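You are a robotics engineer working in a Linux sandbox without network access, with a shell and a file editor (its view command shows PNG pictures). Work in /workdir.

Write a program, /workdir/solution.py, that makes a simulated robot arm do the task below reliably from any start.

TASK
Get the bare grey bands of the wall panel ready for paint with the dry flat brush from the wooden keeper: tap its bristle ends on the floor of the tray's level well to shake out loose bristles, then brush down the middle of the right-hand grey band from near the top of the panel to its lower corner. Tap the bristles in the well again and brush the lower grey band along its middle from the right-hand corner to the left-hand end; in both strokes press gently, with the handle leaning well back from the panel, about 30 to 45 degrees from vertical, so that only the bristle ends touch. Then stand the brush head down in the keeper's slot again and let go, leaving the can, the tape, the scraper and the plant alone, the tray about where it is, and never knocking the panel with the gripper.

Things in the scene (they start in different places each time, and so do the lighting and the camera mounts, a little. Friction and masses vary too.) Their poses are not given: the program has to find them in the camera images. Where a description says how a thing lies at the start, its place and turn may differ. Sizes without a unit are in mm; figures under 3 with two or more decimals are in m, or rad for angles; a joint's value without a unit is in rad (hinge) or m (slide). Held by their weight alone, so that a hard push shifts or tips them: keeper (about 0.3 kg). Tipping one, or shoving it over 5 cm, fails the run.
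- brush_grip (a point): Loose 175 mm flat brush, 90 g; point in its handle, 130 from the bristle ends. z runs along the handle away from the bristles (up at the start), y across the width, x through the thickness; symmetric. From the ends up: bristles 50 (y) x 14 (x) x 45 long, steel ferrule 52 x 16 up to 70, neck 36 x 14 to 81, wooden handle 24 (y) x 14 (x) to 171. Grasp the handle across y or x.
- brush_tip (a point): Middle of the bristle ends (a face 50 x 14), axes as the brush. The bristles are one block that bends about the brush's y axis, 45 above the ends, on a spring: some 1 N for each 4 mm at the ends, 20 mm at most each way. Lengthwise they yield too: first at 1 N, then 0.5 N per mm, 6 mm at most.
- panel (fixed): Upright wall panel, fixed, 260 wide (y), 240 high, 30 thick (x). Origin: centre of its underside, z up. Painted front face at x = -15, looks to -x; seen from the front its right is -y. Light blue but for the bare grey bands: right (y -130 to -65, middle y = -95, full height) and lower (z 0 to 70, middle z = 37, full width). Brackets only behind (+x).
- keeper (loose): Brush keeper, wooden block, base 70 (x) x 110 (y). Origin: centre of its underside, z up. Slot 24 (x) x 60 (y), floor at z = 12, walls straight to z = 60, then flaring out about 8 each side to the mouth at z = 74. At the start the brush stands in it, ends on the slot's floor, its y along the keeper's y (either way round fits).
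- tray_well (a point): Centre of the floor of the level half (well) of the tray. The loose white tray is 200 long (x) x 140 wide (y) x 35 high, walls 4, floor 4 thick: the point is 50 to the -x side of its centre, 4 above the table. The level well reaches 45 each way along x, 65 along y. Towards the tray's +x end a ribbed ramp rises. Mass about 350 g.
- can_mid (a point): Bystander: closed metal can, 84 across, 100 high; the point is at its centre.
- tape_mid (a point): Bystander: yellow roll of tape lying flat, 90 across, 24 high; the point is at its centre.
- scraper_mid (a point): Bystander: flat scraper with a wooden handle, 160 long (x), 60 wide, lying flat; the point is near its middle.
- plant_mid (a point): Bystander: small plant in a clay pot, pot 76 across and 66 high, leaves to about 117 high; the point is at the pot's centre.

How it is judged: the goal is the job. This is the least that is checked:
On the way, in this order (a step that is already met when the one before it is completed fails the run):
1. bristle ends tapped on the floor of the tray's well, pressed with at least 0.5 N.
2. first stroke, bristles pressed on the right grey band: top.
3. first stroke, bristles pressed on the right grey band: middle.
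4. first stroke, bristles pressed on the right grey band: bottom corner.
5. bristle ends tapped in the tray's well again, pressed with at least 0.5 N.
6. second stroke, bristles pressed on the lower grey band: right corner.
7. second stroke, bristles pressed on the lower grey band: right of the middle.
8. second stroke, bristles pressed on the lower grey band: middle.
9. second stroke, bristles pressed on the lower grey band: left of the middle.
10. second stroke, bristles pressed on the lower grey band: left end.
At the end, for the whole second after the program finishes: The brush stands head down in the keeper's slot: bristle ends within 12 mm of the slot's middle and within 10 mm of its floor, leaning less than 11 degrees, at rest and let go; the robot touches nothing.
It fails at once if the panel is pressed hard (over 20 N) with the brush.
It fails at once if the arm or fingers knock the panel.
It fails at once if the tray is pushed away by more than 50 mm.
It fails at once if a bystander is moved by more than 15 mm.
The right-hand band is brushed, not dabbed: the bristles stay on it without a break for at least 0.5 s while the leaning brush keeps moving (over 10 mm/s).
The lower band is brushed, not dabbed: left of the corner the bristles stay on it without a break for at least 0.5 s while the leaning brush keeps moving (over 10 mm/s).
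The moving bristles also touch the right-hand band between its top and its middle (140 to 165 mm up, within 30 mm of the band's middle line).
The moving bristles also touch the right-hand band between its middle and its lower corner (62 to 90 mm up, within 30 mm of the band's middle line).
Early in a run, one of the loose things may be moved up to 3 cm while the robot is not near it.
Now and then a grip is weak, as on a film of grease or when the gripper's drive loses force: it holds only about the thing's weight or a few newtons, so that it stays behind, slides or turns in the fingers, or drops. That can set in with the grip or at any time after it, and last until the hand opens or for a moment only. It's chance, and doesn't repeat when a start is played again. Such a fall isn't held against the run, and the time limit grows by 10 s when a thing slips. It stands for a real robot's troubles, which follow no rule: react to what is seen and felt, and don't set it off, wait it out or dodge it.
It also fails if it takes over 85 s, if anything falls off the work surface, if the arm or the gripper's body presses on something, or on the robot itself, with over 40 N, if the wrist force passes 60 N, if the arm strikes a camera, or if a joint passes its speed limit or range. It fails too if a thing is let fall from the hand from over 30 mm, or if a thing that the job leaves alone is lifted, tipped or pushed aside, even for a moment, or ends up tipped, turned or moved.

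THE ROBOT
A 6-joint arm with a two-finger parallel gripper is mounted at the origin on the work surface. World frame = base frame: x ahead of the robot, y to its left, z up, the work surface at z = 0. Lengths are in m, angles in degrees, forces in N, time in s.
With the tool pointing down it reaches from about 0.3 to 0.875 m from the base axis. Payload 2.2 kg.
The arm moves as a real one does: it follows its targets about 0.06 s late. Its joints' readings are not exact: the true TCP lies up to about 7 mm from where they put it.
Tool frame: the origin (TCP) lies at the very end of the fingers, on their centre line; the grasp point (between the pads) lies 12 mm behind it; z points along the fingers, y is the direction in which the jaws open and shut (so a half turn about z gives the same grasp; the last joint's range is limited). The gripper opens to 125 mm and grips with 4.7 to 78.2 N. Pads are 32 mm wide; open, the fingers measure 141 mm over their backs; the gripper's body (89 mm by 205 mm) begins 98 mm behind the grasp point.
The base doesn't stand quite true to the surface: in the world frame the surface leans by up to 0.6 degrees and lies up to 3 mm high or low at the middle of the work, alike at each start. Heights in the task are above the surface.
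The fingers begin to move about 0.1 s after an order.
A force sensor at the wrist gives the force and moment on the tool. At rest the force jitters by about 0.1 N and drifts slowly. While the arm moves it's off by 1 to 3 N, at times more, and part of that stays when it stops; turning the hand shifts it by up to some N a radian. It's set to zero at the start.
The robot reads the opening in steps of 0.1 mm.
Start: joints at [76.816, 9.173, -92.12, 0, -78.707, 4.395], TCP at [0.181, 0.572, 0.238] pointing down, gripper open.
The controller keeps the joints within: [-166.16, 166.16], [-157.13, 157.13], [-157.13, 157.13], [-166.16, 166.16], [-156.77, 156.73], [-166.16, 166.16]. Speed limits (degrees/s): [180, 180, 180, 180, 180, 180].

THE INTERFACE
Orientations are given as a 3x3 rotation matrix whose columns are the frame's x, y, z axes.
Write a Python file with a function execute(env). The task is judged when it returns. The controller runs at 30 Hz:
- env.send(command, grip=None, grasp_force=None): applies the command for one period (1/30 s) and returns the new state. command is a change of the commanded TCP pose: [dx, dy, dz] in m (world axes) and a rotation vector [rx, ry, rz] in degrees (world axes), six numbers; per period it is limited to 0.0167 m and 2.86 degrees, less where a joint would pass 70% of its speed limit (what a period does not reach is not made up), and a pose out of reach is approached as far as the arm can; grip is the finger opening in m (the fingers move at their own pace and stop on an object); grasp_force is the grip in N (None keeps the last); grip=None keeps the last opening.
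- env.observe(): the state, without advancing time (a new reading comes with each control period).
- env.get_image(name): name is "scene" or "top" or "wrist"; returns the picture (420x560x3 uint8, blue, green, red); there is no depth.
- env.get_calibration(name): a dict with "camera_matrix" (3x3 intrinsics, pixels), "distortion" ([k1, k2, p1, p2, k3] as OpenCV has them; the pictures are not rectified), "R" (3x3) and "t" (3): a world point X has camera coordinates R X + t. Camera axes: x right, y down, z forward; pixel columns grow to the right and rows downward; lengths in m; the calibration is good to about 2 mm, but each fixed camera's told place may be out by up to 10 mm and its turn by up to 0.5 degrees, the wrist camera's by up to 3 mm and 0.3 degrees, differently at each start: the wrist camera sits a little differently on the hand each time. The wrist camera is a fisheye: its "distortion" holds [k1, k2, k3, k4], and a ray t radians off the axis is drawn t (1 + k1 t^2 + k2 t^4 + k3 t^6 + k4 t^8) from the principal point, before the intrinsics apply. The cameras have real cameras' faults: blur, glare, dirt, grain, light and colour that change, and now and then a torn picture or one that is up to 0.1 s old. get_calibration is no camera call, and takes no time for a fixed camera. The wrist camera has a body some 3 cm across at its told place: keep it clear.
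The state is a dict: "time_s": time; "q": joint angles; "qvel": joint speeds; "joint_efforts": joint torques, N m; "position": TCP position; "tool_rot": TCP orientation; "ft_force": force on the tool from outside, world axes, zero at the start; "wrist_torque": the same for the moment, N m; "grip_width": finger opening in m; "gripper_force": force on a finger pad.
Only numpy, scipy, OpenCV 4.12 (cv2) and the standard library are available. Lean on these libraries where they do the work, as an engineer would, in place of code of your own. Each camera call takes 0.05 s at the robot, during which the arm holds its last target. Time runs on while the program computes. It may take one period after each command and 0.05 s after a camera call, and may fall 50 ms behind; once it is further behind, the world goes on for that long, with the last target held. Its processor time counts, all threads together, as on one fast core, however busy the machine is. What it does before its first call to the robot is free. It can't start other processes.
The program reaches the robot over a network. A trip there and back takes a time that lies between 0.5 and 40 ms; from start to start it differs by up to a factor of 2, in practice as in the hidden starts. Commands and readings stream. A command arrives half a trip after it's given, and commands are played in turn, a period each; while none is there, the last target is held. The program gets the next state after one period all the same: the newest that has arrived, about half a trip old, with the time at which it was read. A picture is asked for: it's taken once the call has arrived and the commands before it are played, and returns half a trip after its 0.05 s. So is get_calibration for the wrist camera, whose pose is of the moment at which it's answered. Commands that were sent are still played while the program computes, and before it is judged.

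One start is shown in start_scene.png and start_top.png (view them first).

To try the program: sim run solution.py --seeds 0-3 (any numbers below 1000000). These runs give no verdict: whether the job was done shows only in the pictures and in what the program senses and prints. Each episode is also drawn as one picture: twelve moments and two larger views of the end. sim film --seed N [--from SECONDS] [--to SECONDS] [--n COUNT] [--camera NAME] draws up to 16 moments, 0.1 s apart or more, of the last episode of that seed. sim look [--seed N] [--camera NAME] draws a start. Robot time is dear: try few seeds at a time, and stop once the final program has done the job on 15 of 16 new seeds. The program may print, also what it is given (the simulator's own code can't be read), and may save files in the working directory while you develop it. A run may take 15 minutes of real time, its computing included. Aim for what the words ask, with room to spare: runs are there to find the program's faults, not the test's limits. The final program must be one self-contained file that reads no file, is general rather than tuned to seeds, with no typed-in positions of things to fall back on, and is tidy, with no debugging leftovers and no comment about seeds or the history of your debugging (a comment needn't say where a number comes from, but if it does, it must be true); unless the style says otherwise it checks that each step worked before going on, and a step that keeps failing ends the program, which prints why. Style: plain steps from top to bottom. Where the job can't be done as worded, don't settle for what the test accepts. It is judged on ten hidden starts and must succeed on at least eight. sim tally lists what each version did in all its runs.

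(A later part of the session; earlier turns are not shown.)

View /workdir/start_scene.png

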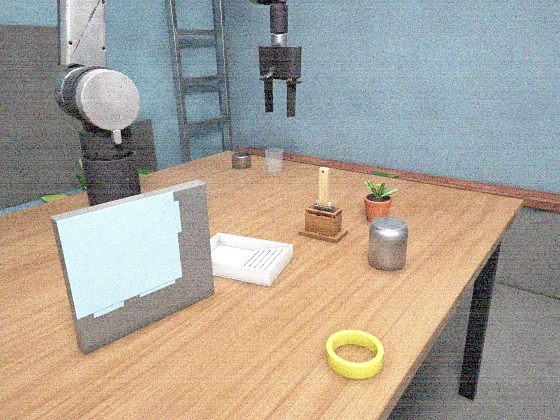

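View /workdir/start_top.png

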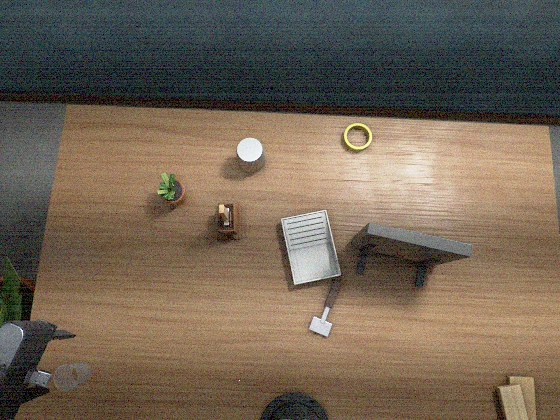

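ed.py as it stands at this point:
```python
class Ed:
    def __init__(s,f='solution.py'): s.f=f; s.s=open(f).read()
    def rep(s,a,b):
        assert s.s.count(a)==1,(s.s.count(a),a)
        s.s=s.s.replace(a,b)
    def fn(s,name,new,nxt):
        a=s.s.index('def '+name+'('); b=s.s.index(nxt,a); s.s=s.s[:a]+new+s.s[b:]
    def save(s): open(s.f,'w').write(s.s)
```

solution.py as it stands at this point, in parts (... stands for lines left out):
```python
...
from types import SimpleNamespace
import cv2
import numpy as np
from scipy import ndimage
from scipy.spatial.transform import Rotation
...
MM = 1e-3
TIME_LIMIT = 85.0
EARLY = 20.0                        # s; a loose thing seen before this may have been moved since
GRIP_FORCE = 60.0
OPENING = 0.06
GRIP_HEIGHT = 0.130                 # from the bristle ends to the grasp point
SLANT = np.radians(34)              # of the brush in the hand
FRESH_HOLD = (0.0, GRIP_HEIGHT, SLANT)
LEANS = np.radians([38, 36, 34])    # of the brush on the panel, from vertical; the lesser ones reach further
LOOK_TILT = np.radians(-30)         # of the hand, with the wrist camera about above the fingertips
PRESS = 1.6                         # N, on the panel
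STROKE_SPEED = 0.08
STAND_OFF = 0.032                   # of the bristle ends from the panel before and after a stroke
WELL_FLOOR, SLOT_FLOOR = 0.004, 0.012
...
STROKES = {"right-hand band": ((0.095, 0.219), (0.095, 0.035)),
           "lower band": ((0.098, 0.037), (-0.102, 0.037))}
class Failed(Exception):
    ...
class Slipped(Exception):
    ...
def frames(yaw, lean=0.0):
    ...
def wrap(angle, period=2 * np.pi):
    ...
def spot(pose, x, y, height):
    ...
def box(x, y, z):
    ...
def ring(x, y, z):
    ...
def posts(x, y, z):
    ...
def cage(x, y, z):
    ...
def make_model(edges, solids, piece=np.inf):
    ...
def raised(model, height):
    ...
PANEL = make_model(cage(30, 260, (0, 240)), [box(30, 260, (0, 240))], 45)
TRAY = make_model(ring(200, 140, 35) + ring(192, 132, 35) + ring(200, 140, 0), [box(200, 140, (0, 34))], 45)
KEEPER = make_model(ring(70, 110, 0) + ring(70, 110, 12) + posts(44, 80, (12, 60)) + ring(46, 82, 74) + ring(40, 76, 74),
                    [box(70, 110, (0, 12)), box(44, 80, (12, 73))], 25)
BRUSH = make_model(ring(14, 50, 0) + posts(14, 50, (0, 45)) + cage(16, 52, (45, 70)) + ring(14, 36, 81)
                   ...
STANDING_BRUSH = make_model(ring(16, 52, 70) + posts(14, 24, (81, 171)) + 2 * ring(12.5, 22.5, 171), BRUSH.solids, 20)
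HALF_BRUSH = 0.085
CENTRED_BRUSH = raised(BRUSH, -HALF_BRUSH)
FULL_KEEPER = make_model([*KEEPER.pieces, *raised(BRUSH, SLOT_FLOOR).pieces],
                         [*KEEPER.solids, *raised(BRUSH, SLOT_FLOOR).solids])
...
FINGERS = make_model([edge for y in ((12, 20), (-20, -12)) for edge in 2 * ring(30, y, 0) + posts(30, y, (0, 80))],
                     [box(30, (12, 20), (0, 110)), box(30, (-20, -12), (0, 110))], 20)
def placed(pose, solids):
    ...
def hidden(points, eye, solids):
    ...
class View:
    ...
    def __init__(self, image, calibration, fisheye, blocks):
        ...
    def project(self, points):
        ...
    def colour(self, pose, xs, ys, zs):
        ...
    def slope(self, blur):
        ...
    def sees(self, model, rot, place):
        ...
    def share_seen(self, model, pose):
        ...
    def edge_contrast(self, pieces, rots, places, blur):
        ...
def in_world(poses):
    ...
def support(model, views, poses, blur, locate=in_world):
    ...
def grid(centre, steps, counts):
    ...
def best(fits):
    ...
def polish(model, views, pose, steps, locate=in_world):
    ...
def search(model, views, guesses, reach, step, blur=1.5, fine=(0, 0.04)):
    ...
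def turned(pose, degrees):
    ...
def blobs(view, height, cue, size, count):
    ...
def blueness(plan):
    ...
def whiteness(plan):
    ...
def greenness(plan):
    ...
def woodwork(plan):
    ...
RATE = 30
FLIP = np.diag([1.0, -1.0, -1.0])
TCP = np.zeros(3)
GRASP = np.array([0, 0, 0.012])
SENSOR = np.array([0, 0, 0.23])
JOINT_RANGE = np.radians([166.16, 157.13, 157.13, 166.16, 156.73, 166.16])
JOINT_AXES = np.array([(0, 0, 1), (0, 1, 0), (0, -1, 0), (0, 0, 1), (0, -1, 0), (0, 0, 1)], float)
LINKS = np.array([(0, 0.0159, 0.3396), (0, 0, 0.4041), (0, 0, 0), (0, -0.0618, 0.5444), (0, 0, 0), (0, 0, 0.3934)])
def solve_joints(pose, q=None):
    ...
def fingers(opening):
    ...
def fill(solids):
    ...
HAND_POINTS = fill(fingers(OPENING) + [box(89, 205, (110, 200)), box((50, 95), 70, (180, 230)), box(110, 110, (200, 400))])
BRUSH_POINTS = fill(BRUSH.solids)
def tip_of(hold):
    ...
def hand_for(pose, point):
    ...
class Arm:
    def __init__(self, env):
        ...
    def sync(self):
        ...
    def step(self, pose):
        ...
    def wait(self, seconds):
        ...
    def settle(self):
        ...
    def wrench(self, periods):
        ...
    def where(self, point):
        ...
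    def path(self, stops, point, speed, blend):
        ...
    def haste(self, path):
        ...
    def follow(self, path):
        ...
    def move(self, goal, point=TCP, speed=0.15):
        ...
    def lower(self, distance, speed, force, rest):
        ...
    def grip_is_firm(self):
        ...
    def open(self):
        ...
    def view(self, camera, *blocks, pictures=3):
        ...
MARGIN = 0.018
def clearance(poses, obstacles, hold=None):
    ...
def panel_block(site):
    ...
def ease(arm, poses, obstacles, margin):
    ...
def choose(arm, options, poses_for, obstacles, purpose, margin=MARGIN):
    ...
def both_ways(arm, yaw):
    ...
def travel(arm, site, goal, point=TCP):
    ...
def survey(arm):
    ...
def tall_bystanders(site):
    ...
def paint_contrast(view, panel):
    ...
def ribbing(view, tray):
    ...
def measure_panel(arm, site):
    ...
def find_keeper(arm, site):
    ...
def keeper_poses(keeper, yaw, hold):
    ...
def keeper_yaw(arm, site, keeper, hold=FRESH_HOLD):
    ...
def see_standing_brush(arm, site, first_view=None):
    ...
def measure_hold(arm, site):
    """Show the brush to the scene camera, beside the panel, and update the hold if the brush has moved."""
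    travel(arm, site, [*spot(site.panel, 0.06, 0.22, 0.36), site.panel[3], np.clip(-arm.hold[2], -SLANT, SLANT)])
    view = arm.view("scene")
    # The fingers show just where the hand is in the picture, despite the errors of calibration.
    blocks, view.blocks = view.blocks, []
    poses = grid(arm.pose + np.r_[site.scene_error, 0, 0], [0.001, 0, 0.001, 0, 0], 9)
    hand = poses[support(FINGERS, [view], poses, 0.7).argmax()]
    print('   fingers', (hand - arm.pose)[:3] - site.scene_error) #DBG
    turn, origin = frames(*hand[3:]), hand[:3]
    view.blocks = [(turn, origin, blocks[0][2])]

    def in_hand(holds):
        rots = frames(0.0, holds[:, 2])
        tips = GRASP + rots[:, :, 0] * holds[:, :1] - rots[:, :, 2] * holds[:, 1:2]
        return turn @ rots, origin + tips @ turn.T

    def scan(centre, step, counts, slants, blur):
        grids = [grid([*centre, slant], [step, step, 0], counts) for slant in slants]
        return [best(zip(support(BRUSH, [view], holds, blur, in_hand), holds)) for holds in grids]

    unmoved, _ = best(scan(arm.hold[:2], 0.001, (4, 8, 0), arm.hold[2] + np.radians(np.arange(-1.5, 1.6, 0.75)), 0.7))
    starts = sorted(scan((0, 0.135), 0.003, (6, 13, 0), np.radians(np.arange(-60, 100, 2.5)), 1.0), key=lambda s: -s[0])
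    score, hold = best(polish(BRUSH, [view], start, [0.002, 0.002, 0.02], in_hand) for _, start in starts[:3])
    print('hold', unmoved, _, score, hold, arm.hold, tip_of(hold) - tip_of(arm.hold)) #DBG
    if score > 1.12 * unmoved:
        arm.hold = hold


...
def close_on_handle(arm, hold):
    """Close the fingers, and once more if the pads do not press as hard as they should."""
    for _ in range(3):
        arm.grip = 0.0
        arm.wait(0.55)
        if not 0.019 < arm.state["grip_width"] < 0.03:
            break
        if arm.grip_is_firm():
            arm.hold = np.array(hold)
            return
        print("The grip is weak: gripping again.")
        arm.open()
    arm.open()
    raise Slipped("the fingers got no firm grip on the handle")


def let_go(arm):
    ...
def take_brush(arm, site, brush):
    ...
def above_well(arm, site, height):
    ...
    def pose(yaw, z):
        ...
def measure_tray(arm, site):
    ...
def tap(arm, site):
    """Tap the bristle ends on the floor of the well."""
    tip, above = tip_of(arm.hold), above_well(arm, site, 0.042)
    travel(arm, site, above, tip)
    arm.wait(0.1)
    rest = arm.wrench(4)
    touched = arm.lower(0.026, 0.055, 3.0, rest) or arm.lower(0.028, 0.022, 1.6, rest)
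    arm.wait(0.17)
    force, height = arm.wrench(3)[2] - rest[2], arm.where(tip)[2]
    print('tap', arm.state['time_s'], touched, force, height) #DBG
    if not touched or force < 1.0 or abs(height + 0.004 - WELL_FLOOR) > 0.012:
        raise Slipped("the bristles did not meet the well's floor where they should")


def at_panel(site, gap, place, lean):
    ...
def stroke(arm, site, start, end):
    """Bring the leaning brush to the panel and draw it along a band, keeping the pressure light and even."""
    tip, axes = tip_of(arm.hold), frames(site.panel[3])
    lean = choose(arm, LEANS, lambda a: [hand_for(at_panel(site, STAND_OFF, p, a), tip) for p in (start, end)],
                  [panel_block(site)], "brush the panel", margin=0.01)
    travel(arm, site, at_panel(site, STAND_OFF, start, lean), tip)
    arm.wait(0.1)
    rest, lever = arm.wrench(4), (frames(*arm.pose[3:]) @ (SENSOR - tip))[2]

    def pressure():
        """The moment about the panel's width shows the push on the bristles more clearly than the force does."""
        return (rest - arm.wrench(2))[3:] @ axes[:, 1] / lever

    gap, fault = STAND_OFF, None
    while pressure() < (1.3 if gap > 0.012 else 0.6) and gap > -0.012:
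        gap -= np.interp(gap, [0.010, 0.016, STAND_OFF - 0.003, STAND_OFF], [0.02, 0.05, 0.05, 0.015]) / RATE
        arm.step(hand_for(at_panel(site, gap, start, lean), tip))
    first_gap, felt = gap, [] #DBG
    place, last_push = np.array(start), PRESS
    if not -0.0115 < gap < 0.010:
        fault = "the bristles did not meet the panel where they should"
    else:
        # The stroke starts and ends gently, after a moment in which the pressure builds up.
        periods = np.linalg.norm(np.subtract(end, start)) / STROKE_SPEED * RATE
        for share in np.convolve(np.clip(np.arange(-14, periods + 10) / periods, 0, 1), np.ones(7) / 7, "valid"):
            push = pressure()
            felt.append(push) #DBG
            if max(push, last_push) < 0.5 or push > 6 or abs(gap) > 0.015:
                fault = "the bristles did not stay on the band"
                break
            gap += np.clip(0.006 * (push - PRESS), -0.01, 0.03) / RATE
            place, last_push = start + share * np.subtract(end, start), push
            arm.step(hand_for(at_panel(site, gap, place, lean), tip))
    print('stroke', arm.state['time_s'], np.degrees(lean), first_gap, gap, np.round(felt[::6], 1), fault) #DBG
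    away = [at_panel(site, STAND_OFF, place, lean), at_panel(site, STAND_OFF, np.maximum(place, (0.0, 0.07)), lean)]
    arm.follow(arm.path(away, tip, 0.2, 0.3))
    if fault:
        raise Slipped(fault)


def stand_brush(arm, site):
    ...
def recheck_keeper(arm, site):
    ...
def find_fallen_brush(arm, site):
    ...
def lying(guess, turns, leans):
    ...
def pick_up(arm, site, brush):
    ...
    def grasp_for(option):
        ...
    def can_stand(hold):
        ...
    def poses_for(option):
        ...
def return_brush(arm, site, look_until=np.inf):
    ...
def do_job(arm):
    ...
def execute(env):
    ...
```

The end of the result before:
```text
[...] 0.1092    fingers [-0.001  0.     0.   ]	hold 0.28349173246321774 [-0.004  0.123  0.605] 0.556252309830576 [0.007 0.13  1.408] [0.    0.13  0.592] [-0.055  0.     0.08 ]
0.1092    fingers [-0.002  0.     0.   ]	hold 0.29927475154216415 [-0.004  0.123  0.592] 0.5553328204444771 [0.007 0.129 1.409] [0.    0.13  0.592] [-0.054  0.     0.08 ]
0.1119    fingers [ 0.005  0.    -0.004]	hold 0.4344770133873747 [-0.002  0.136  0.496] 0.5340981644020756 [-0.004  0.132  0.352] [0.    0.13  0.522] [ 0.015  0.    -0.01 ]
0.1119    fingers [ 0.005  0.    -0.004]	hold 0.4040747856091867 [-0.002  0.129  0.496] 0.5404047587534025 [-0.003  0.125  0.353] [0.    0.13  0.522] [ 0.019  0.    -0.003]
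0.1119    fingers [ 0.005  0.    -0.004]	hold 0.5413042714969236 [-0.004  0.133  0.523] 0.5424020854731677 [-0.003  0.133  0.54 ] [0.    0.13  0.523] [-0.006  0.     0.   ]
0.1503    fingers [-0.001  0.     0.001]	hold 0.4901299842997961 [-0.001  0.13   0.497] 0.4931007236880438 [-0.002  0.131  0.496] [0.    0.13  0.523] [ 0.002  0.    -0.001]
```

```bash
cd /workdir; python3 - <<'E'
from ed import Ed
e=Ed()
e.s=''.join(l for l in e.s.splitlines(True) if '#DBG' not in l)
e.rep('place, last_push = np.array(start), PRESS','place, pushes = np.array(start), [PRESS]')
e.rep('''            push = pressure()
            if max(push, last_push) < 0.5 or push > 6 or abs(gap) > 0.015:''','''            pushes.append(pressure())
            if max(pushes[-2:]) < 0.5 or pushes[-1] > 6 or abs(gap) > 0.015:''')
e.rep('(push - PRESS)','(pushes[-1] - PRESS)')
e.rep('place, last_push = start + share * np.subtract(end, start), push','place = start + share * np.subtract(end, start)')
e.rep('''        raise Slipped(fault)
''','''        raise Slipped(fault)
    print(f"Brushed at a lean of {np.degrees(lean):.0f} degrees with {min(pushes[12:]):.1f} to {max(pushes):.1f} N.")
''')
e.rep('''floor where they should")
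''','''floor where they should")
    print(f"Tapped in the well with {force:.1f} N.")
''')
e.rep('''    if not touched or force < 1.0 or abs(height + 0.004 - WELL_FLOOR) > 0.012:''','''    if not touched or force < 1.0 or abs(height + yielded - WELL_FLOOR) > 0.012:''')
e.rep('''    force, height = arm.wrench(3)[2] - rest[2], arm.where(tip)[2]
''','''    force, height, yielded = arm.wrench(3)[2] - rest[2], arm.where(tip)[2], 0.004
''')
e.rep('''    """Close the fingers, and once more if the pads do not press as hard as they should."""''','''    """Close the fingers; open and close them again if the pads do not press as hard as they should."""''')
e.rep('''        arm.hold = hold

''','''        print(f"The brush has moved in the hand, its ends by {np.linalg.norm(tip_of(hold) - tip_of(arm.hold)) / MM:.0f} mm.")
        arm.hold = hold

''')
e.save()
E
python3 -m pyflakes solution.py 2>/dev/null; awk 'length>125{print FILENAME": "FNR": "length}' solution.py; wc -l solution.py; sed -n '1,40p;455,900p' solution.py
```

```text
949 solution.py
"""Dust the two bare bands of a wall panel with a flat brush, and put the brush back in its keeper.

Things are found by fitting wire models to the edges in the pictures: roughly with the top camera,
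then closely with the wrist camera. The brush is held at a slant to the fingers, so that the hand is
nearly upright when the brush leans on the panel. Contact is felt with the wrist sensor. A brush that
has slipped or fallen is stood in the keeper and gripped afresh, and the tap and stroke are repeated.

Lengths are in m and angles in rad, except in the models of things, which are in mm.
"""
from types import SimpleNamespace

import cv2
import numpy as np
from scipy import ndimage
from scipy.spatial.transform import Rotation

cv2.setNumThreads(1)

MM = 1e-3
TIME_LIMIT = 85.0
EARLY = 20.0                        # s; a loose thing seen before this may have been moved since
GRIP_FORCE = 60.0
OPENING = 0.06
GRIP_HEIGHT = 0.130                 # from the bristle ends to the grasp point
SLANT = np.radians(34)              # of the brush in the hand
FRESH_HOLD = (0.0, GRIP_HEIGHT, SLANT)
LEANS = np.radians([38, 36, 34])    # of the brush on the panel, from vertical; the lesser ones reach further
LOOK_TILT = np.radians(-30)         # of the hand, with the wrist camera about above the fingertips
PRESS = 1.6                         # N, on the panel
STROKE_SPEED = 0.08
STAND_OFF = 0.032                   # of the bristle ends from the panel before and after a stroke
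WELL_FLOOR, SLOT_FLOOR = 0.004, 0.012
# From and to, as (to the right of the panel's middle, height).
STROKES = {"right-hand band": ((0.095, 0.219), (0.095, 0.035)),
           "lower band": ((0.098, 0.037), (-0.102, 0.037))}


class Failed(Exception):
    """The job cannot go on."""


    def grip_is_firm(self):
        return self.state["gripper_force"] > 0.6 * GRIP_FORCE

    def open(self):
        self.grip, self.hold = OPENING, None
        self.wait(0.45)

    def view(self, camera, *blocks, pictures=3):
        """At rest: a view from the median of some pictures, which takes out grain and a torn one."""
        image = np.median([self.env.get_image(camera) for _ in range(pictures)], 0)
        self.state = self.env.observe()
        self.sync()
        hand = fingers(self.state["grip_width"]) + [box(38, 205, (108, 200))]
        return View(image, self.env.get_calibration(camera), camera == "wrist",
                    [(self.state["tool_rot"] @ FLIP, self.state["position"], hand), *blocks])


# ---------------------------------------------------------------- getting about

MARGIN = 0.018


def clearance(poses, obstacles, hold=None):
    """The least distance from the hand, and the brush if it is held, to some placed boxes."""
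    points = HAND_POINTS
    if hold is not None:
        points = np.vstack([points, BRUSH_POINTS @ frames(0.0, hold[2]).T + tip_of(hold)])
    rots, places = in_world(np.array(poses))
    points = (points @ rots.transpose(0, 2, 1) + places[:, None]).reshape(-1, 3)
    gaps = []
    for turn, origin, solids in obstacles:
        local = (points - origin) @ turn
        gaps += [np.linalg.norm(local - np.clip(local, low, high), axis=1).min() for low, high in solids]
    return min(gaps)


def panel_block(site):
    return placed(site.panel * [1, 1, 0, 1], PANEL.solids)


def ease(arm, poses, obstacles, margin):
    """How well the hand can take these poses: 1 with room and joint travel to spare, 0 or less if it cannot."""
    joints = [solve_joints(pose) for pose in poses]
    if any(q is None for q in joints):
        return -1.0
    spare = min(min((JOINT_RANGE - np.abs(q)).min() / 0.35, -q[4] / 0.6, -q[2] / 0.6) for q in joints)
    return min(1.0, spare, (clearance(poses, obstacles, arm.hold) - margin) / 0.02)


def choose(arm, options, poses_for, obstacles, purpose, margin=MARGIN):
    """The easiest of some options, with a preference for the earlier ones."""
    rated = [(ease(arm, poses_for(option), obstacles, margin), option) for option in options]
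    usable = [(rating - 0.6 * i / len(rated), option) for i, (rating, option) in enumerate(rated) if rating > 0]
    if not usable:
        raise Failed(f"there is no clear pose within reach to {purpose}")
    return best(usable)[1]


def both_ways(arm, yaw):
    """A direction and its opposite, the one nearer to the hand's present yaw first."""
    return sorted([wrap(yaw), wrap(yaw + np.pi)], key=lambda y: abs(y - arm.pose[3]))


def travel(arm, site, goal, point=TCP):
    """Take a point of the hand to the goal: up, across above the loose things, round or over the panel, and down."""
    goal = hand_for(np.array(goal), point)
    point, low, speed = (GRASP, 0.23, 0.46) if arm.hold is None else (tip_of(arm.hold), 0.155, 0.42)
    start, goal = arm.where(point), hand_for(goal, -point)
    corner = np.r_[spot(site.panel, 0.06, 0.21, 0.0), (start[3:] + goal[3:]) / 2]
    panel = [panel_block(site)]
    needed = min(MARGIN, clearance([arm.pose], panel, arm.hold) - 2 * MM)
    for height, via in ((low, []), (low, [corner]), (0.30, []), (0.30, [corner])):
        stops = [np.r_[stop[:2], max(stop[2], height), stop[3:]] for stop in (start, *via, goal)] + [goal]
        path = arm.path(stops, point, speed, 0.5)
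        haste = arm.haste(path) if clearance(path[::2], panel, arm.hold) >= needed else None
        if haste is not None:
            arm.follow(arm.path(stops, point, speed / max(1, haste), 0.5))
            arm.settle()
            return
    raise Failed("there is no clear way to the next pose")


# ---------------------------------------------------------------- finding the things

def survey(arm):
    """Rough poses from the fixed cameras."""
    site = SimpleNamespace(home=arm.pose, top=arm.view("top"), scene=arm.view("scene"))
    score, panel = best(search(PANEL, [site.top], turned(guess, (-8, 0, 8)), 0.048, 0.008)
                        for guess in blobs(site.top, 0.24, blueness, (30, 260), 3))
    if score < 0.3:
        raise Failed("the panel is not to be seen")
    site.panel = max(turned(panel, (0, 180)), key=lambda pose: paint_contrast(site.scene, pose))
    site.panel[3] = wrap(site.panel[3])
    score, tray = best(search(TRAY, [site.top], turned(guess, (-8, 0, 8)), 0.018, 0.006)
                       for guess in blobs(site.top, 0.03, whiteness, (200, 140), 2))
    if score < 0.3:
        raise Failed("the tray is not to be seen")
    site.tray = max(turned(tray, (0, 180)), key=lambda pose: ribbing(site.top, pose))
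    fits = [search(FULL_KEEPER, [site.top], turned(guess, range(0, 180, 15)), 0.02, 0.005, blur=1.0)
            for guess in blobs(site.top, 0.04, woodwork, (70, 100), 7)]
    site.bystanders = tall_bystanders(site)
    site.keeper_guesses = [pose for _, pose in sorted(fits, key=lambda fit: -fit[0])]
    return site


def tall_bystanders(site):
    """Placed boxes round what looks most like the can and the plant."""
    cans = [pose for pose in blobs(site.top, 0.1, blueness, (70, 70), 14)
            if np.linalg.norm(pose[:2] - site.tray[:2]) > 0.1 and np.linalg.norm(pose[:2] - site.panel[:2]) > 0.2]
    return [placed(pose, [box(85, 85, (0, 115))]) for pose in cans[:1] + blobs(site.top, 0.09, greenness, (60, 60), 1)]


def paint_contrast(view, panel):
    """Positive if the panel's front is this way round: it shows the camera blue above grey, or the other face is plain."""
    side = np.sign((view.eye - panel[:3]) @ frames(panel[3])[:, 0])
    paint, band = (blueness(view.colour(panel, [side * 0.015], np.linspace(-0.04, 0.04, 9), zs)).mean()
                   for zs in (np.linspace(0.12, 0.2, 9), [0.03, 0.04]))
    return side * (paint - band - 0.06)


def ribbing(view, tray):
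    """How striped the +x half of the tray is."""
    profile = view.colour(tray, np.arange(8, 85, 4) * MM, np.arange(-40, 41, 4) * MM, [0.02]).mean((1, 2))
    return np.median(np.abs(np.diff(profile, 2)))


def measure_panel(arm, site):
    """Look down on the panel with the wrist camera, and note how far from there the scene camera puts it."""
    travel(arm, site, [*spot(site.panel, 0, 0, 0.34), site.panel[3], 0])
    for _ in range(3):
        score, panel = search(PANEL, [arm.view("wrist")], turned(site.panel, (-4, -2, 0, 2, 4)), 0.028, 0.004,
                              fine=(0.004, 0.015))
        if score > 0.25:
            break
    else:
        raise Failed("the wrist camera does not find the panel")
    site.panel = panel * [1, 1, 0, 1]
    guesses = [panel + [0, 0, z, 0] for z in (-0.012, 0, 0.012, 0.024)]
    site.scene_error = (search(PANEL, [site.scene], guesses, 0.028, 0.004, fine=(0.004, 0))[1] - panel)[:3]


def find_keeper(arm, site):
    """Look at the likely places in turn until the wrist camera sees the keeper. Returns the brush's pose in it."""
    for guess in site.keeper_guesses[:4]:
        try:
            travel(arm, site, [*guess[:2], 0.29, keeper_yaw(arm, site, guess), 0])
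        except Failed:
            continue
        view = arm.view("wrist", panel_block(site))
        near = [g for g in site.keeper_guesses if np.linalg.norm(g[:2] - guess[:2]) < 0.2]
        fits = [search(FULL_KEEPER, [view], turned(g, range(0, 180, 12)), 0.05, 0.005, blur=2.0) for g in near]
        score, site.keeper = best((score * view.share_seen(FULL_KEEPER, pose), pose) for score, pose in fits)
        brush = see_standing_brush(arm, site, view) if score > 0.23 else None
        if brush is not None:
            return brush
    raise Failed("the keeper with the brush is not to be found")


def keeper_poses(keeper, yaw, hold):
    """The hand's poses with the upright brush in the slot and above it."""
    return [hand_for(np.r_[keeper[:2], height, yaw, -hold[2]], tip_of(hold)) for height in (SLOT_FLOOR, 0.16)]


def keeper_yaw(arm, site, keeper, hold=FRESH_HOLD):
    """Which way round the hand has room at the keeper. A steeply tilted hand comes down to the can and the plant."""
    obstacles = [panel_block(site)] + (site.bystanders if abs(hold[2]) > np.radians(45) else [])
    return choose(arm, both_ways(arm, keeper[3]), lambda yaw: keeper_poses(keeper, yaw, hold), obstacles,
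                  "work at the keeper", margin=0.008)


def see_standing_brush(arm, site, first_view=None):
    """Look into the keeper from either side of the handle. Returns the brush's pose, or None if it is not there."""
    site.keeper[3] = yaw = keeper_yaw(arm, site, site.keeper)
    if first_view is None:
        travel(arm, site, [*site.keeper[:2], 0.25, yaw, 0])
        first_view = arm.view("wrist", panel_block(site))
    travel(arm, site, [*spot(site.keeper, -0.02, 0, 0.23), yaw, LOOK_TILT], GRASP)
    views = [first_view, arm.view("wrist", panel_block(site))]
    keeper_score, keeper = search(FULL_KEEPER, views, turned(site.keeper, (-8, -4, 0, 4, 8)), 0.03, 0.003)
    for view in views:
        view.blocks.append(placed(keeper, KEEPER.solids))
    guesses = [np.r_[keeper[:2], SLOT_FLOOR, keeper[3], lean] for lean in np.radians(np.arange(-10, 11, 2))]
    score, brush = search(STANDING_BRUSH, views, guesses, 0.008, 0.002, fine=(0, 0.03, 0.015))
    if score < max(0.24, 0.95 * keeper_score):
        return None
    for view in views:
        view.blocks[-1] = frames(*brush[3:]), brush[:3], BRUSH.solids
    site.keeper = polish(KEEPER, views, keeper, [0.002, 0.002, 0, 0.02])[1]
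    site.keeper_seen = arm.state["time_s"]
    return brush


def measure_hold(arm, site):
    """Show the brush to the scene camera, beside the panel, and update the hold if the brush has moved."""
    travel(arm, site, [*spot(site.panel, 0.06, 0.22, 0.36), site.panel[3], np.clip(-arm.hold[2], -SLANT, SLANT)])
    view = arm.view("scene")
    # The fingers show just where the hand is in the picture, despite the errors of calibration.
    blocks, view.blocks = view.blocks, []
    poses = grid(arm.pose + np.r_[site.scene_error, 0, 0], [0.001, 0, 0.001, 0, 0], 9)
    hand = poses[support(FINGERS, [view], poses, 0.7).argmax()]
    turn, origin = frames(*hand[3:]), hand[:3]
    view.blocks = [(turn, origin, blocks[0][2])]

    def in_hand(holds):
        rots = frames(0.0, holds[:, 2])
        tips = GRASP + rots[:, :, 0] * holds[:, :1] - rots[:, :, 2] * holds[:, 1:2]
        return turn @ rots, origin + tips @ turn.T

    def scan(centre, step, counts, slants, blur):
        grids = [grid([*centre, slant], [step, step, 0], counts) for slant in slants]
        return [best(zip(support(BRUSH, [view], holds, blur, in_hand), holds)) for holds in grids]

    unmoved, _ = best(scan(arm.hold[:2], 0.001, (4, 8, 0), arm.hold[2] + np.radians(np.arange(-1.5, 1.6, 0.75)), 0.7))
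    starts = sorted(scan((0, 0.135), 0.003, (6, 13, 0), np.radians(np.arange(-60, 100, 2.5)), 1.0), key=lambda s: -s[0])
    score, hold = best(polish(BRUSH, [view], start, [0.002, 0.002, 0.02], in_hand) for _, start in starts[:3])
    if score > 1.12 * unmoved:
        print(f"The brush has moved in the hand, its ends by {np.linalg.norm(tip_of(hold) - tip_of(arm.hold)) / MM:.0f} mm.")
        arm.hold = hold


# ---------------------------------------------------------------- handling the brush

def close_on_handle(arm, hold):
    """Close the fingers; open and close them again if the pads do not press as hard as they should."""
    for _ in range(3):
        arm.grip = 0.0
        arm.wait(0.55)
        if not 0.019 < arm.state["grip_width"] < 0.03:
            break
        if arm.grip_is_firm():
            arm.hold = np.array(hold)
            return
        print("The grip is weak: gripping again.")
        arm.open()
    arm.open()
    raise Slipped("the fingers got no firm grip on the handle")


def let_go(arm):
    """Take the load off the bristles, open the hand and raise it clear of the standing brush."""
    arm.step(arm.pose + [0, 0, 0.002, 0, 0])
    arm.open()
    arm.move(arm.pose + [0, 0, 0.06, 0, 0], speed=0.3)


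def take_brush(arm, site, brush):
    """Grip the standing brush across its width, at a slant, and start to lift it. A weak grip puts it down again."""
    place = brush[:3] + frames(*brush[3:])[:, 2] * GRIP_HEIGHT
    grasp = np.r_[place[:2], SLOT_FLOOR + GRIP_HEIGHT, brush[3], brush[4] - SLANT]
    arm.follow(arm.path([grasp + [0, 0, 0.065, 0, 0], grasp], GRASP, 0.15, 0.35))
    arm.wait(0.1)
    close_on_handle(arm, FRESH_HOLD)
    arm.move(grasp + [0, 0, 0.04, 0, 0], GRASP)
    if not arm.grip_is_firm():
        arm.wait(0.2)
        arm.lower(0.042, 0.04, 2.0, arm.wrench(3))
        let_go(arm)
        raise Slipped("the grip has gone weak")


def above_well(arm, site, height):
    """The pose of the upright brush's ends over the middle of the well, turned so that the hand has room."""
    def pose(yaw, z):
        return np.r_[spot(site.tray, -0.05, 0, z), yaw, -SLANT]

    yaws = wrap(site.tray[3], np.pi) + np.radians([0, 25, -25, 50, -50, 75, -75, 100, -100])
    return pose(choose(arm, yaws, lambda yaw: [hand_for(pose(yaw, z), tip_of(arm.hold)) for z in (0, 0.16)],
                       [panel_block(site)], "tap in the well"), height)


def measure_tray(arm, site):
    """Look past the held brush at the tray."""
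    travel(arm, site, above_well(arm, site, 0.155) + [0, 0, 0, 0, SLANT + LOOK_TILT], tip_of(arm.hold))
    for _ in range(3):
        view = arm.view("wrist", panel_block(site))
        score, tray = search(TRAY, [view], turned(site.tray, range(-15, 16, 5)), 0.05, 0.005)
        if score > 0.3:
            site.tray = tray
            return
    raise Failed("the wrist camera does not find the tray")


def tap(arm, site):
    """Tap the bristle ends on the floor of the well."""
    tip, above = tip_of(arm.hold), above_well(arm, site, 0.042)
    travel(arm, site, above, tip)
    arm.wait(0.1)
    rest = arm.wrench(4)
    touched = arm.lower(0.026, 0.055, 3.0, rest) or arm.lower(0.028, 0.022, 1.6, rest)
    arm.wait(0.17)
    force, height, yielded = arm.wrench(3)[2] - rest[2], arm.where(tip)[2], 0.004
    if not touched or force < 1.0 or abs(height + yielded - WELL_FLOOR) > 0.012:
        raise Slipped("the bristles did not meet the well's floor where they should")
    print(f"Tapped in the well with {force:.1f} N.")


def at_panel(site, gap, place, lean):
    """The pose of the bristle ends at a place on the panel, with their edge a gap away from it."""
    return np.r_[spot(site.panel, 0.015 + 0.007 * np.cos(lean) + gap, *place), site.panel[3], lean - SLANT]


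def stroke(arm, site, start, end):
    """Bring the leaning brush to the panel and draw it along a band, keeping the pressure light and even."""
    tip, axes = tip_of(arm.hold), frames(site.panel[3])
    lean = choose(arm, LEANS, lambda a: [hand_for(at_panel(site, STAND_OFF, p, a), tip) for p in (start, end)],
                  [panel_block(site)], "brush the panel", margin=0.01)
    travel(arm, site, at_panel(site, STAND_OFF, start, lean), tip)
    arm.wait(0.1)
    rest, lever = arm.wrench(4), (frames(*arm.pose[3:]) @ (SENSOR - tip))[2]

    def pressure():
        """The moment about the panel's width shows the push on the bristles more clearly than the force does."""
        return (rest - arm.wrench(2))[3:] @ axes[:, 1] / lever

    gap, fault = STAND_OFF, None
    while pressure() < (1.3 if gap > 0.012 else 0.6) and gap > -0.012:
        gap -= np.interp(gap, [0.010, 0.016, STAND_OFF - 0.003, STAND_OFF], [0.02, 0.05, 0.05, 0.015]) / RATE
        arm.step(hand_for(at_panel(site, gap, start, lean), tip))
    place, pushes = np.array(start), [PRESS]
    if not -0.0115 < gap < 0.010:
        fault = "the bristles did not meet the panel where they should"
    else:
        # The stroke starts and ends gently, after a moment in which the pressure builds up.
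        periods = np.linalg.norm(np.subtract(end, start)) / STROKE_SPEED * RATE
        for share in np.convolve(np.clip(np.arange(-14, periods + 10) / periods, 0, 1), np.ones(7) / 7, "valid"):
            pushes.append(pressure())
            if max(pushes[-2:]) < 0.5 or pushes[-1] > 6 or abs(gap) > 0.015:
                fault = "the bristles did not stay on the band"
                break
            gap += np.clip(0.006 * (pushes[-1] - PRESS), -0.01, 0.03) / RATE
            place = start + share * np.subtract(end, start)
            arm.step(hand_for(at_panel(site, gap, place, lean), tip))
    away = [at_panel(site, STAND_OFF, place, lean), at_panel(site, STAND_OFF, np.maximum(place, (0.0, 0.07)), lean)]
    arm.follow(arm.path(away, tip, 0.2, 0.3))
    if fault:
        raise Slipped(fault)
    print(f"Brushed at a lean of {np.degrees(lean):.0f} degrees with {min(pushes[12:]):.1f} to {max(pushes):.1f} N.")


def stand_brush(arm, site):
    """Stand the held brush in the keeper's slot and let go."""
    for attempt in range(3):
        measure_hold(arm, site)
        site.keeper[3] = keeper_yaw(arm, site, site.keeper, arm.hold)
        if attempt or site.keeper_seen < EARLY:
            recheck_keeper(arm, site)
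        tip = tip_of(arm.hold)
        above = np.r_[site.keeper[:2], 0.096, site.keeper[3], -arm.hold[2]]
        travel(arm, site, above, tip)
        rest = arm.wrench(4)
        landed = arm.lower(0.07, 0.075, 5.0, rest) or arm.lower(0.035, 0.025, 1.8, rest)
        height = arm.where(tip)[2]
        if landed and height < SLOT_FLOOR + 0.018:
            let_go(arm)
            return
        arm.move(above, tip)
    raise Failed("the brush does not go into the keeper's slot")


def recheck_keeper(arm, site):
    """Look past the held brush at the keeper, in case it has been moved."""
    tilt = np.clip(-arm.hold[2], LOOK_TILT, 0)
    aside = 0.07 if arm.hold[2] > np.radians(42) else 0.0
    back = np.interp(tilt, [LOOK_TILT, 0], [0.12, 0.04])
    poses = [np.r_[spot([*site.keeper[:3], yaw], -back, aside, height), yaw, tilt]
             for yaw in (site.keeper[3], np.arctan2(site.keeper[1], site.keeper[0])) for height in (0.30, 0.41)]
    travel(arm, site, choose(arm, poses, lambda pose: [pose], [panel_block(site)], "look at the keeper", margin=0.03))
    view = arm.view("wrist", panel_block(site))
    score, keeper = search(KEEPER, [view], turned(site.keeper, range(-15, 16, 5)), 0.04, 0.004)
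    old_score, _ = polish(KEEPER, [view], site.keeper, [0.0015, 0.0015, 0, 0.01])
    if score > max(0.25, 1.15 * old_score):
        site.keeper = keeper


def find_fallen_brush(arm, site):
    """Take the arm out of the way, see what has changed on the table, and look there with the wrist camera."""
    travel(arm, site, site.home)
    fits = []
    for camera, before in (("top", site.top), ("scene", site.scene)):
        change = arm.view(camera, panel_block(site))
        change.log -= before.log
        change.log -= cv2.resize(ndimage.median_filter(change.log[::10, ::10], (9, 9, 1)), change.log.shape[1::-1])
        for guess in blobs(change, 0.015, lambda plan: np.minimum(np.abs(plan).max(-1), 0.3), (170, 40), 4):
            fits.append(search(CENTRED_BRUSH, [change], lying(guess, (-20, -10, 0, 10, 20), (90, 70)), 0.042, 0.007,
                               fine=(0, 0.05, 0)))
    fits.sort(key=lambda fit: -fit[0])
    for _, guess in fits[:3]:
        views, yaw = [], np.arctan2(guess[1], guess[0])
        for side in (-0.05, 0.05):
            travel(arm, site, [*spot(np.r_[guess[:3], yaw], -0.02, side, 0.29), yaw, 0])
            views.append(arm.view("wrist", panel_block(site)))
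        score, brush = search(CENTRED_BRUSH, views, lying(guess, range(-18, 19, 6), (90, 75, 60, 105)), 0.032, 0.004,
                              blur=2.0, fine=(0.005, 0.04, 0.06))
        if score > 0.4:
            return brush
    raise Failed("the fallen brush is not to be seen lying on its flat side")


def lying(guess, turns, leans):
    """Poses of the brush's middle near a guess, either way round, with its lower end on the table."""
    return [np.r_[guess[:2], 0.008 + HALF_BRUSH * abs(np.cos(lean)), guess[3] + turn + way, lean]
            for turn in np.radians(turns) for way in (0, np.pi) for lean in np.radians(leans)]


def pick_up(arm, site, brush):
    """Grip the fallen brush by its handle, with the hand tilted towards the handle's end, and lift it."""
    axis = frames(*brush[3:])[:, 2]

    def grasp_for(option):
        height, tilt, way = option
        place = brush[:3] + axis * (height - HALF_BRUSH)
        lowest = 0.016 * np.sin(tilt) + 0.012 * np.cos(tilt) + 0.002
        slide = max(0, lowest - place[2]) / np.cos(tilt)
        angles = [wrap(brush[3] + (way < 0) * np.pi), way * tilt]
        return np.r_[place + frames(*angles)[:, 2] * slide, angles]

    def can_stand(hold):
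        return any(ease(arm, keeper_poses(site.keeper, yaw, hold), [panel_block(site), *site.bystanders], 0.012) > 0
                   for yaw in both_ways(arm, site.keeper[3]))

    def poses_for(option):
        return [hand_for(grasp_for(option) + [0, 0, lift, 0, 0], GRASP) for lift in (0, 0.22)]

    options = [(height, max(0, brush[4] - slant), way) for way in (1, -1) for slant in np.radians((55, 40, 68, 80, 90))
               for height in (GRIP_HEIGHT, 0.155, 0.11) if can_stand((0, height, way * min(slant, brush[4])))]
    obstacles = [panel_block(site), placed(site.keeper, KEEPER.solids), *site.bystanders]
    option = choose(arm, options, poses_for, obstacles, "pick up the fallen brush", margin=0.004)
    grasp = grasp_for(option)
    travel(arm, site, grasp + [0, 0, 0.04, 0, 0], GRASP)
    rest = arm.wrench(4)
    if arm.lower(0.025, 0.05, 4.0, rest) or arm.lower(0.021, 0.02, 3.0, rest):
        arm.move(arm.pose + [0, 0, 0.003, 0, 0])
    slant = option[2] * brush[4] - grasp[4]
    tip = (brush[:3] - axis * HALF_BRUSH - arm.where(GRASP)[:3]) @ frames(grasp[3], grasp[4] + slant)
    close_on_handle(arm, (tip[0], -tip[2], slant))
    arm.move(arm.pose + [0, 0, 0.08, 0, 0])


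def return_brush(arm, site, look_until=np.inf):
    """Get the brush to stand in the keeper, from the hand or from wherever it has fallen.

    Returns its pose as seen there, or None if it was put down later than `look_until`.
    """
    for _ in range(5):
        try:
```

```bash
cd /workdir; python3 - <<'E'
from ed import Ed
e=Ed()
e.rep('def take_brush(arm, site, brush)','def take_brush(arm, brush)')
e.rep('take_brush(arm, site, brush)','take_brush(arm, brush)')
e.rep('placed(site.panel * [1, 1, 0, 1], PANEL.solids)','placed(site.panel, PANEL.solids)')
e.rep('''    blocks, view.blocks = view.blocks, []
''','''    _, _, hand_solids = view.blocks.pop()
''')
e.rep('view.blocks = [(turn, origin, blocks[0][2])]','view.blocks.append((turn, origin, hand_solids))')
e.rep('''arm.where(tip)[2], 0.004
    if not touched or force < 1.0 or abs(height + yielded - WELL_FLOOR) > 0.012:''','''arm.where(tip)[2] + BRISTLE_GIVE
    if not touched or force < 1.0 or abs(height - WELL_FLOOR) > 0.012:''')
e.rep('force, height, yielded =','force, height =')
e.rep('WELL_FLOOR, SLOT_FLOOR =','BRISTLE_GIVE = 0.004                # lengthwise, in a tap\nWELL_FLOOR, SLOT_FLOOR =')
e.save()
E
tail -52 solution.py; sim run solution.py --seeds 100-107 | grep -v -e printed
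```

```text
    """
    for _ in range(5):
        try:
            if arm.hold is not None:
                stand_brush(arm, site)
                if arm.state["time_s"] > look_until:
                    return None
            elif arm.grip == 0:
                arm.open()
            if np.linalg.norm(arm.pose[:2] - site.keeper[:2]) < 0.15:
                brush = see_standing_brush(arm, site)
                if brush is not None:
                    return brush
            pick_up(arm, site, find_fallen_brush(arm, site))
        except Slipped as slip:
            print(f"Putting the brush back: {slip}.")
    raise Failed("the brush keeps getting away")


# ---------------------------------------------------------------- the job

def do_job(arm):
    site = survey(arm)
    measure_panel(arm, site)
    brush = find_keeper(arm, site)
    for band, (start, end) in STROKES.items():
        for _ in range(4):
            try:
                if arm.hold is None:
                    take_brush(arm, brush)
                    measure_tray(arm, site)
                tap(arm, site)
                stroke(arm, site, start, end)
                break
            except Slipped as slip:
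                print(f"Starting the {band} again: {slip}.")
                brush = return_brush(arm, site)
        else:
            raise Failed(f"the {band} could not be brushed in four tries")
    brush = return_brush(arm, site, look_until=TIME_LIMIT - 6)
    if brush is None:
        print("Done: the brush was felt to land in the slot; there is no time left for a last look.")
    else:
        offset, lean = np.linalg.norm(brush[:2] - site.keeper[:2]) / MM, abs(np.degrees(brush[4]))
        print(f"Done: the brush stands {offset:.0f} mm from the slot's middle and leans {lean:.0f} degrees.")


def execute(env):
    try:
        do_job(Arm(env))
    except Failed as reason:
        print(f"Stopped: {reason}.")
seed 100: ran (45.04 s, 2.22 s of it while the program computed)
  peaks (forces smoothed over 0.04 s; joint_speed as a share of its limit): {'wrist_N': 4.35, 'joint_speed': 0.61}
    The grip is weak: gripping again.
    Tapped in the well with 2.4 N.
    Brushed at a lean of 38 degrees with 1.5 to 1.9 N.
    Tapped in the well with 2.5 N.
    Brushed at a lean of 38 degrees with 1.5 to 1.8 N.
    Done: the brush stands 3 mm from the slot's middle and leans 0 degrees.
seed 101: ran (47.33 s, 2.05 s of it while the program computed)
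  peaks (forces smoothed over 0.04 s; joint_speed as a share of its limit): {'wrist_N': 4.64, 'joint_speed': 0.61}
    Tapped in the well with 2.5 N.
    Brushed at a lean of 38 degrees with 1.5 to 1.9 N.
    Tapped in the well with 2.4 N.
    Brushed at a lean of 38 degrees with 1.4 to 1.7 N.
    Done: the brush stands 1 mm from the slot's middle and leans 0 degrees.
seed 102: ran (46.5 s, 2.38 s of it while the program computed)
  peaks (forces smoothed over 0.04 s; joint_speed as a share of its limit): {'wrist_N': 4.44, 'joint_speed': 0.61}
    Tapped in the well with 2.9 N.
    Brushed at a lean of 38 degrees with 1.5 to 1.8 N.
    Tapped in the well with 2.7 N.
    Brushed at a lean of 38 degrees with 1.5 to 1.8 N.
    Done: the brush stands 3 mm from the slot's middle and leans 0 degrees.
seed 103: ran (48.51 s, 2.35 s of it while the program computed)
  peaks (forces smoothed over 0.04 s; joint_speed as a share of its limit): {'wrist_N': 4.53, 'joint_speed': 0.63}
    Tapped in the well with 2.6 N.
    Brushed at a lean of 38 degrees with 1.5 to 1.9 N.
    Tapped in the well with 2.6 N.
    Brushed at a lean of 38 degrees with 1.5 to 1.8 N.
    Done: the brush stands 3 mm from the slot's middle and leans 0 degrees.
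seed 104: ran (46.83 s, 2.48 s of it while the program computed)
  peaks (forces smoothed over 0.04 s; joint_speed as a share of its limit): {'wrist_N': 4.69, 'joint_speed': 0.65}
    Tapped in the well with 2.8 N.
    Brushed at a lean of 38 degrees with 1.5 to 1.9 N.
    Tapped in the well with 2.8 N.
    Brushed at a lean of 38 degrees with 1.4 to 1.7 N.
    Done: the brush stands 1 mm from the slot's middle and leans 0 degrees.
seed 105: ran (49.21 s, 2.69 s of it while the program computed)
  peaks (forces smoothed over 0.04 s; joint_speed as a share of its limit): {'wrist_N': 4.25, 'joint_speed': 0.61}
    Tapped in the well with 2.4 N.
    Brushed at a lean of 38 degrees with 1.5 to 1.9 N.
    Tapped in the well with 2.6 N.
    Brushed at a lean of 38 degrees with 1.4 to 1.8 N.
    Done: the brush stands 2 mm from the slot's middle and leans 0 degrees.
seed 106: ran (48.4 s, 2.44 s of it while the program computed)
  peaks (forces smoothed over 0.04 s; joint_speed as a share of its limit): {'wrist_N': 4.74, 'joint_speed': 0.61}
    Tapped in the well with 2.8 N.
    Brushed at a lean of 38 degrees with 1.5 to 1.9 N.
    Tapped in the well with 2.6 N.
    Brushed at a lean of 38 degrees with 1.4 to 1.8 N.
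    Done: the brush stands 2 mm from the slot's middle and leans 0 degrees.
seed 107: ran (46.83 s, 2.21 s of it while the program computed)
  peaks (forces smoothed over 0.04 s; joint_speed as a share of its limit): {'wrist_N': 4.55, 'joint_speed': 0.64}
    Tapped in the well with 2.5 N.
    Brushed at a lean of 38 degrees with 1.4 to 1.9 N.
    Tapped in the well with 2.5 N.
    Brushed at a lean of 38 degrees with 1.4 to 1.8 N.
    Done: the brush stands 0 mm from the slot's middle and leans 0 degrees.
seed 100 drawn, picture: /workdir/pics/film_54_100.png
seed 101 drawn, picture: /workdir/pics/film_54_101.png
seed 102 drawn, picture: /workdir/pics/film_54_102.png
seed 103 drawn, picture: /workdir/pics/film_54_103.png
seed 104 drawn, picture: /workdir/pics/film_54_104.png
seed 105 drawn, picture: /workdir/pics/film_54_105.png
seed 106 drawn, picture: /workdir/pics/film_54_106.png
seed 107 drawn, picture: /workdir/pics/film_54_107.png
8 run
```

```bash
cd /workdir; sim film --seed 104 --from 19 --to 35 --n 16; ls -t pics | head -1
```

View /workdir/pics/part_4_104.png

```text
picture: /workdir/pics/part_4_104.png
part_4_104.png
```

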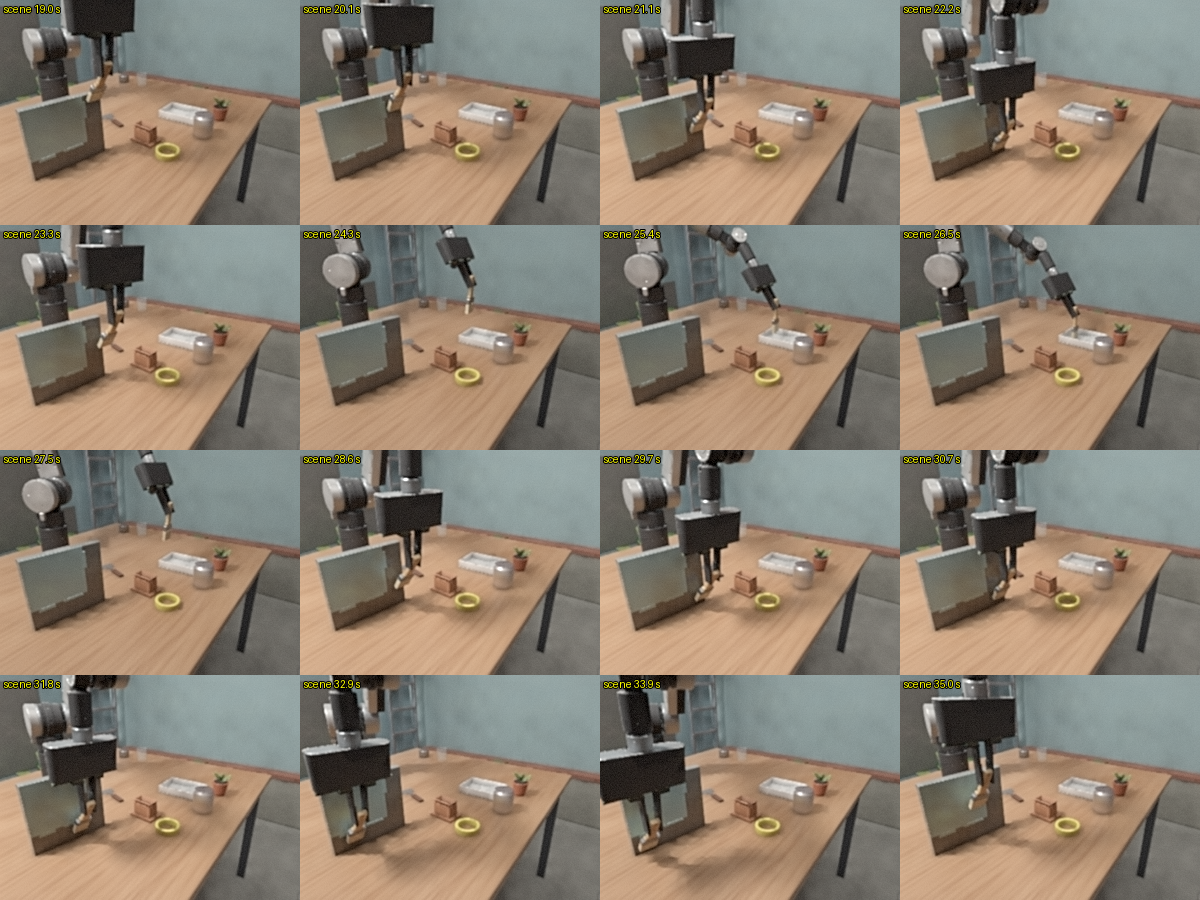

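```bash
cd /workdir; python3 - <<'E'
from ed import Ed
e=Ed()
e.rep('site.panel = panel * [1, 1, 0, 1]','site.panel = panel')
e.rep('''    return np.r_[spot(site.panel, 0.015 + 0.007 * np.cos(lean) + gap, *place), site.panel[3], lean - SLANT]''','''    ends = site.panel[:3] + frames(site.panel[3]) @ [0.015 + 0.007 * np.cos(lean) + gap, *place]
    return np.r_[ends, site.panel[3], lean - SLANT]''')
e.save()
E
sim run solution.py --seeds 200-207 | grep -v -e printed -e drawn
```

```text
seed 200: ran (47.18 s, 1.83 s of it while the program computed)
  peaks (forces smoothed over 0.04 s; joint_speed as a share of its limit): {'wrist_N': 4.68, 'joint_speed': 0.62}
    Tapped in the well with 2.6 N.
    Brushed at a lean of 38 degrees with 1.5 to 1.9 N.
    Tapped in the well with 2.6 N.
    Brushed at a lean of 38 degrees with 1.4 to 1.7 N.
    Done: the brush stands 4 mm from the slot's middle and leans 1 degrees.
seed 201: ran (46.09 s, 1.97 s of it while the program computed)
  peaks (forces smoothed over 0.04 s; joint_speed as a share of its limit): {'wrist_N': 4.42, 'joint_speed': 0.64}
    Tapped in the well with 2.9 N.
    Brushed at a lean of 38 degrees with 1.5 to 1.9 N.
    Tapped in the well with 2.8 N.
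    Brushed at a lean of 38 degrees with 1.4 to 1.7 N.
    Done: the brush stands 0 mm from the slot's middle and leans 1 degrees.
seed 202: ran (46.13 s, 2.01 s of it while the program computed)
  peaks (forces smoothed over 0.04 s; joint_speed as a share of its limit): {'wrist_N': 4.56, 'joint_speed': 0.64}
    Tapped in the well with 2.7 N.
    Brushed at a lean of 38 degrees with 1.5 to 1.9 N.
    Tapped in the well with 2.4 N.
    Brushed at a lean of 38 degrees with 1.4 to 1.7 N.
    Done: the brush stands 1 mm from the slot's middle and leans 0 degrees.
seed 203: ran (46.66 s, 1.69 s of it while the program computed)
  peaks (forces smoothed over 0.04 s; joint_speed as a share of its limit): {'wrist_N': 4.76, 'joint_speed': 0.64}
    Tapped in the well with 2.6 N.
    Brushed at a lean of 38 degrees with 1.5 to 1.9 N.
    Tapped in the well with 2.7 N.
    Brushed at a lean of 38 degrees with 1.4 to 1.7 N.
    Done: the brush stands 3 mm from the slot's middle and leans 1 degrees.
seed 204: ran (47.86 s, 1.75 s of it while the program computed)
  peaks (forces smoothed over 0.04 s; joint_speed as a share of its limit): {'wrist_N': 4.76, 'joint_speed': 0.61}
    Tapped in the well with 2.7 N.
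    Brushed at a lean of 38 degrees with 1.4 to 1.8 N.
    Tapped in the well with 2.5 N.
    Brushed at a lean of 38 degrees with 1.4 to 1.7 N.
    Done: the brush stands 1 mm from the slot's middle and leans 0 degrees.
seed 205: ran (49.45 s, 1.95 s of it while the program computed)
  peaks (forces smoothed over 0.04 s; joint_speed as a share of its limit): {'wrist_N': 4.38, 'joint_speed': 0.62}
    Tapped in the well with 2.8 N.
    Brushed at a lean of 38 degrees with 1.5 to 1.9 N.
    Tapped in the well with 2.8 N.
    Brushed at a lean of 38 degrees with 1.5 to 1.7 N.
    Done: the brush stands 3 mm from the slot's middle and leans 3 degrees.
seed 206: ran (47.57 s, 1.88 s of it while the program computed)
  peaks (forces smoothed over 0.04 s; joint_speed as a share of its limit): {'wrist_N': 4.5, 'joint_speed': 0.66}
    Tapped in the well with 3.0 N.
    Brushed at a lean of 38 degrees with 1.5 to 1.9 N.
    Tapped in the well with 2.7 N.
    Brushed at a lean of 38 degrees with 1.4 to 1.8 N.
    Done: the brush stands 3 mm from the slot's middle and leans 1 degrees.
seed 207: ran (47.23 s, 2.14 s of it while the program computed)
  peaks (forces smoothed over 0.04 s; joint_speed as a share of its limit): {'wrist_N': 4.76, 'joint_speed': 0.61}
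    Tapped in the well with 2.8 N.
    Brushed at a lean of 38 degrees with 1.5 to 1.9 N.
    Tapped in the well with 2.7 N.
    Brushed at a lean of 38 degrees with 1.4 to 1.8 N.
    Done: the brush stands 3 mm from the slot's middle and leans 0 degrees.
8 run
```

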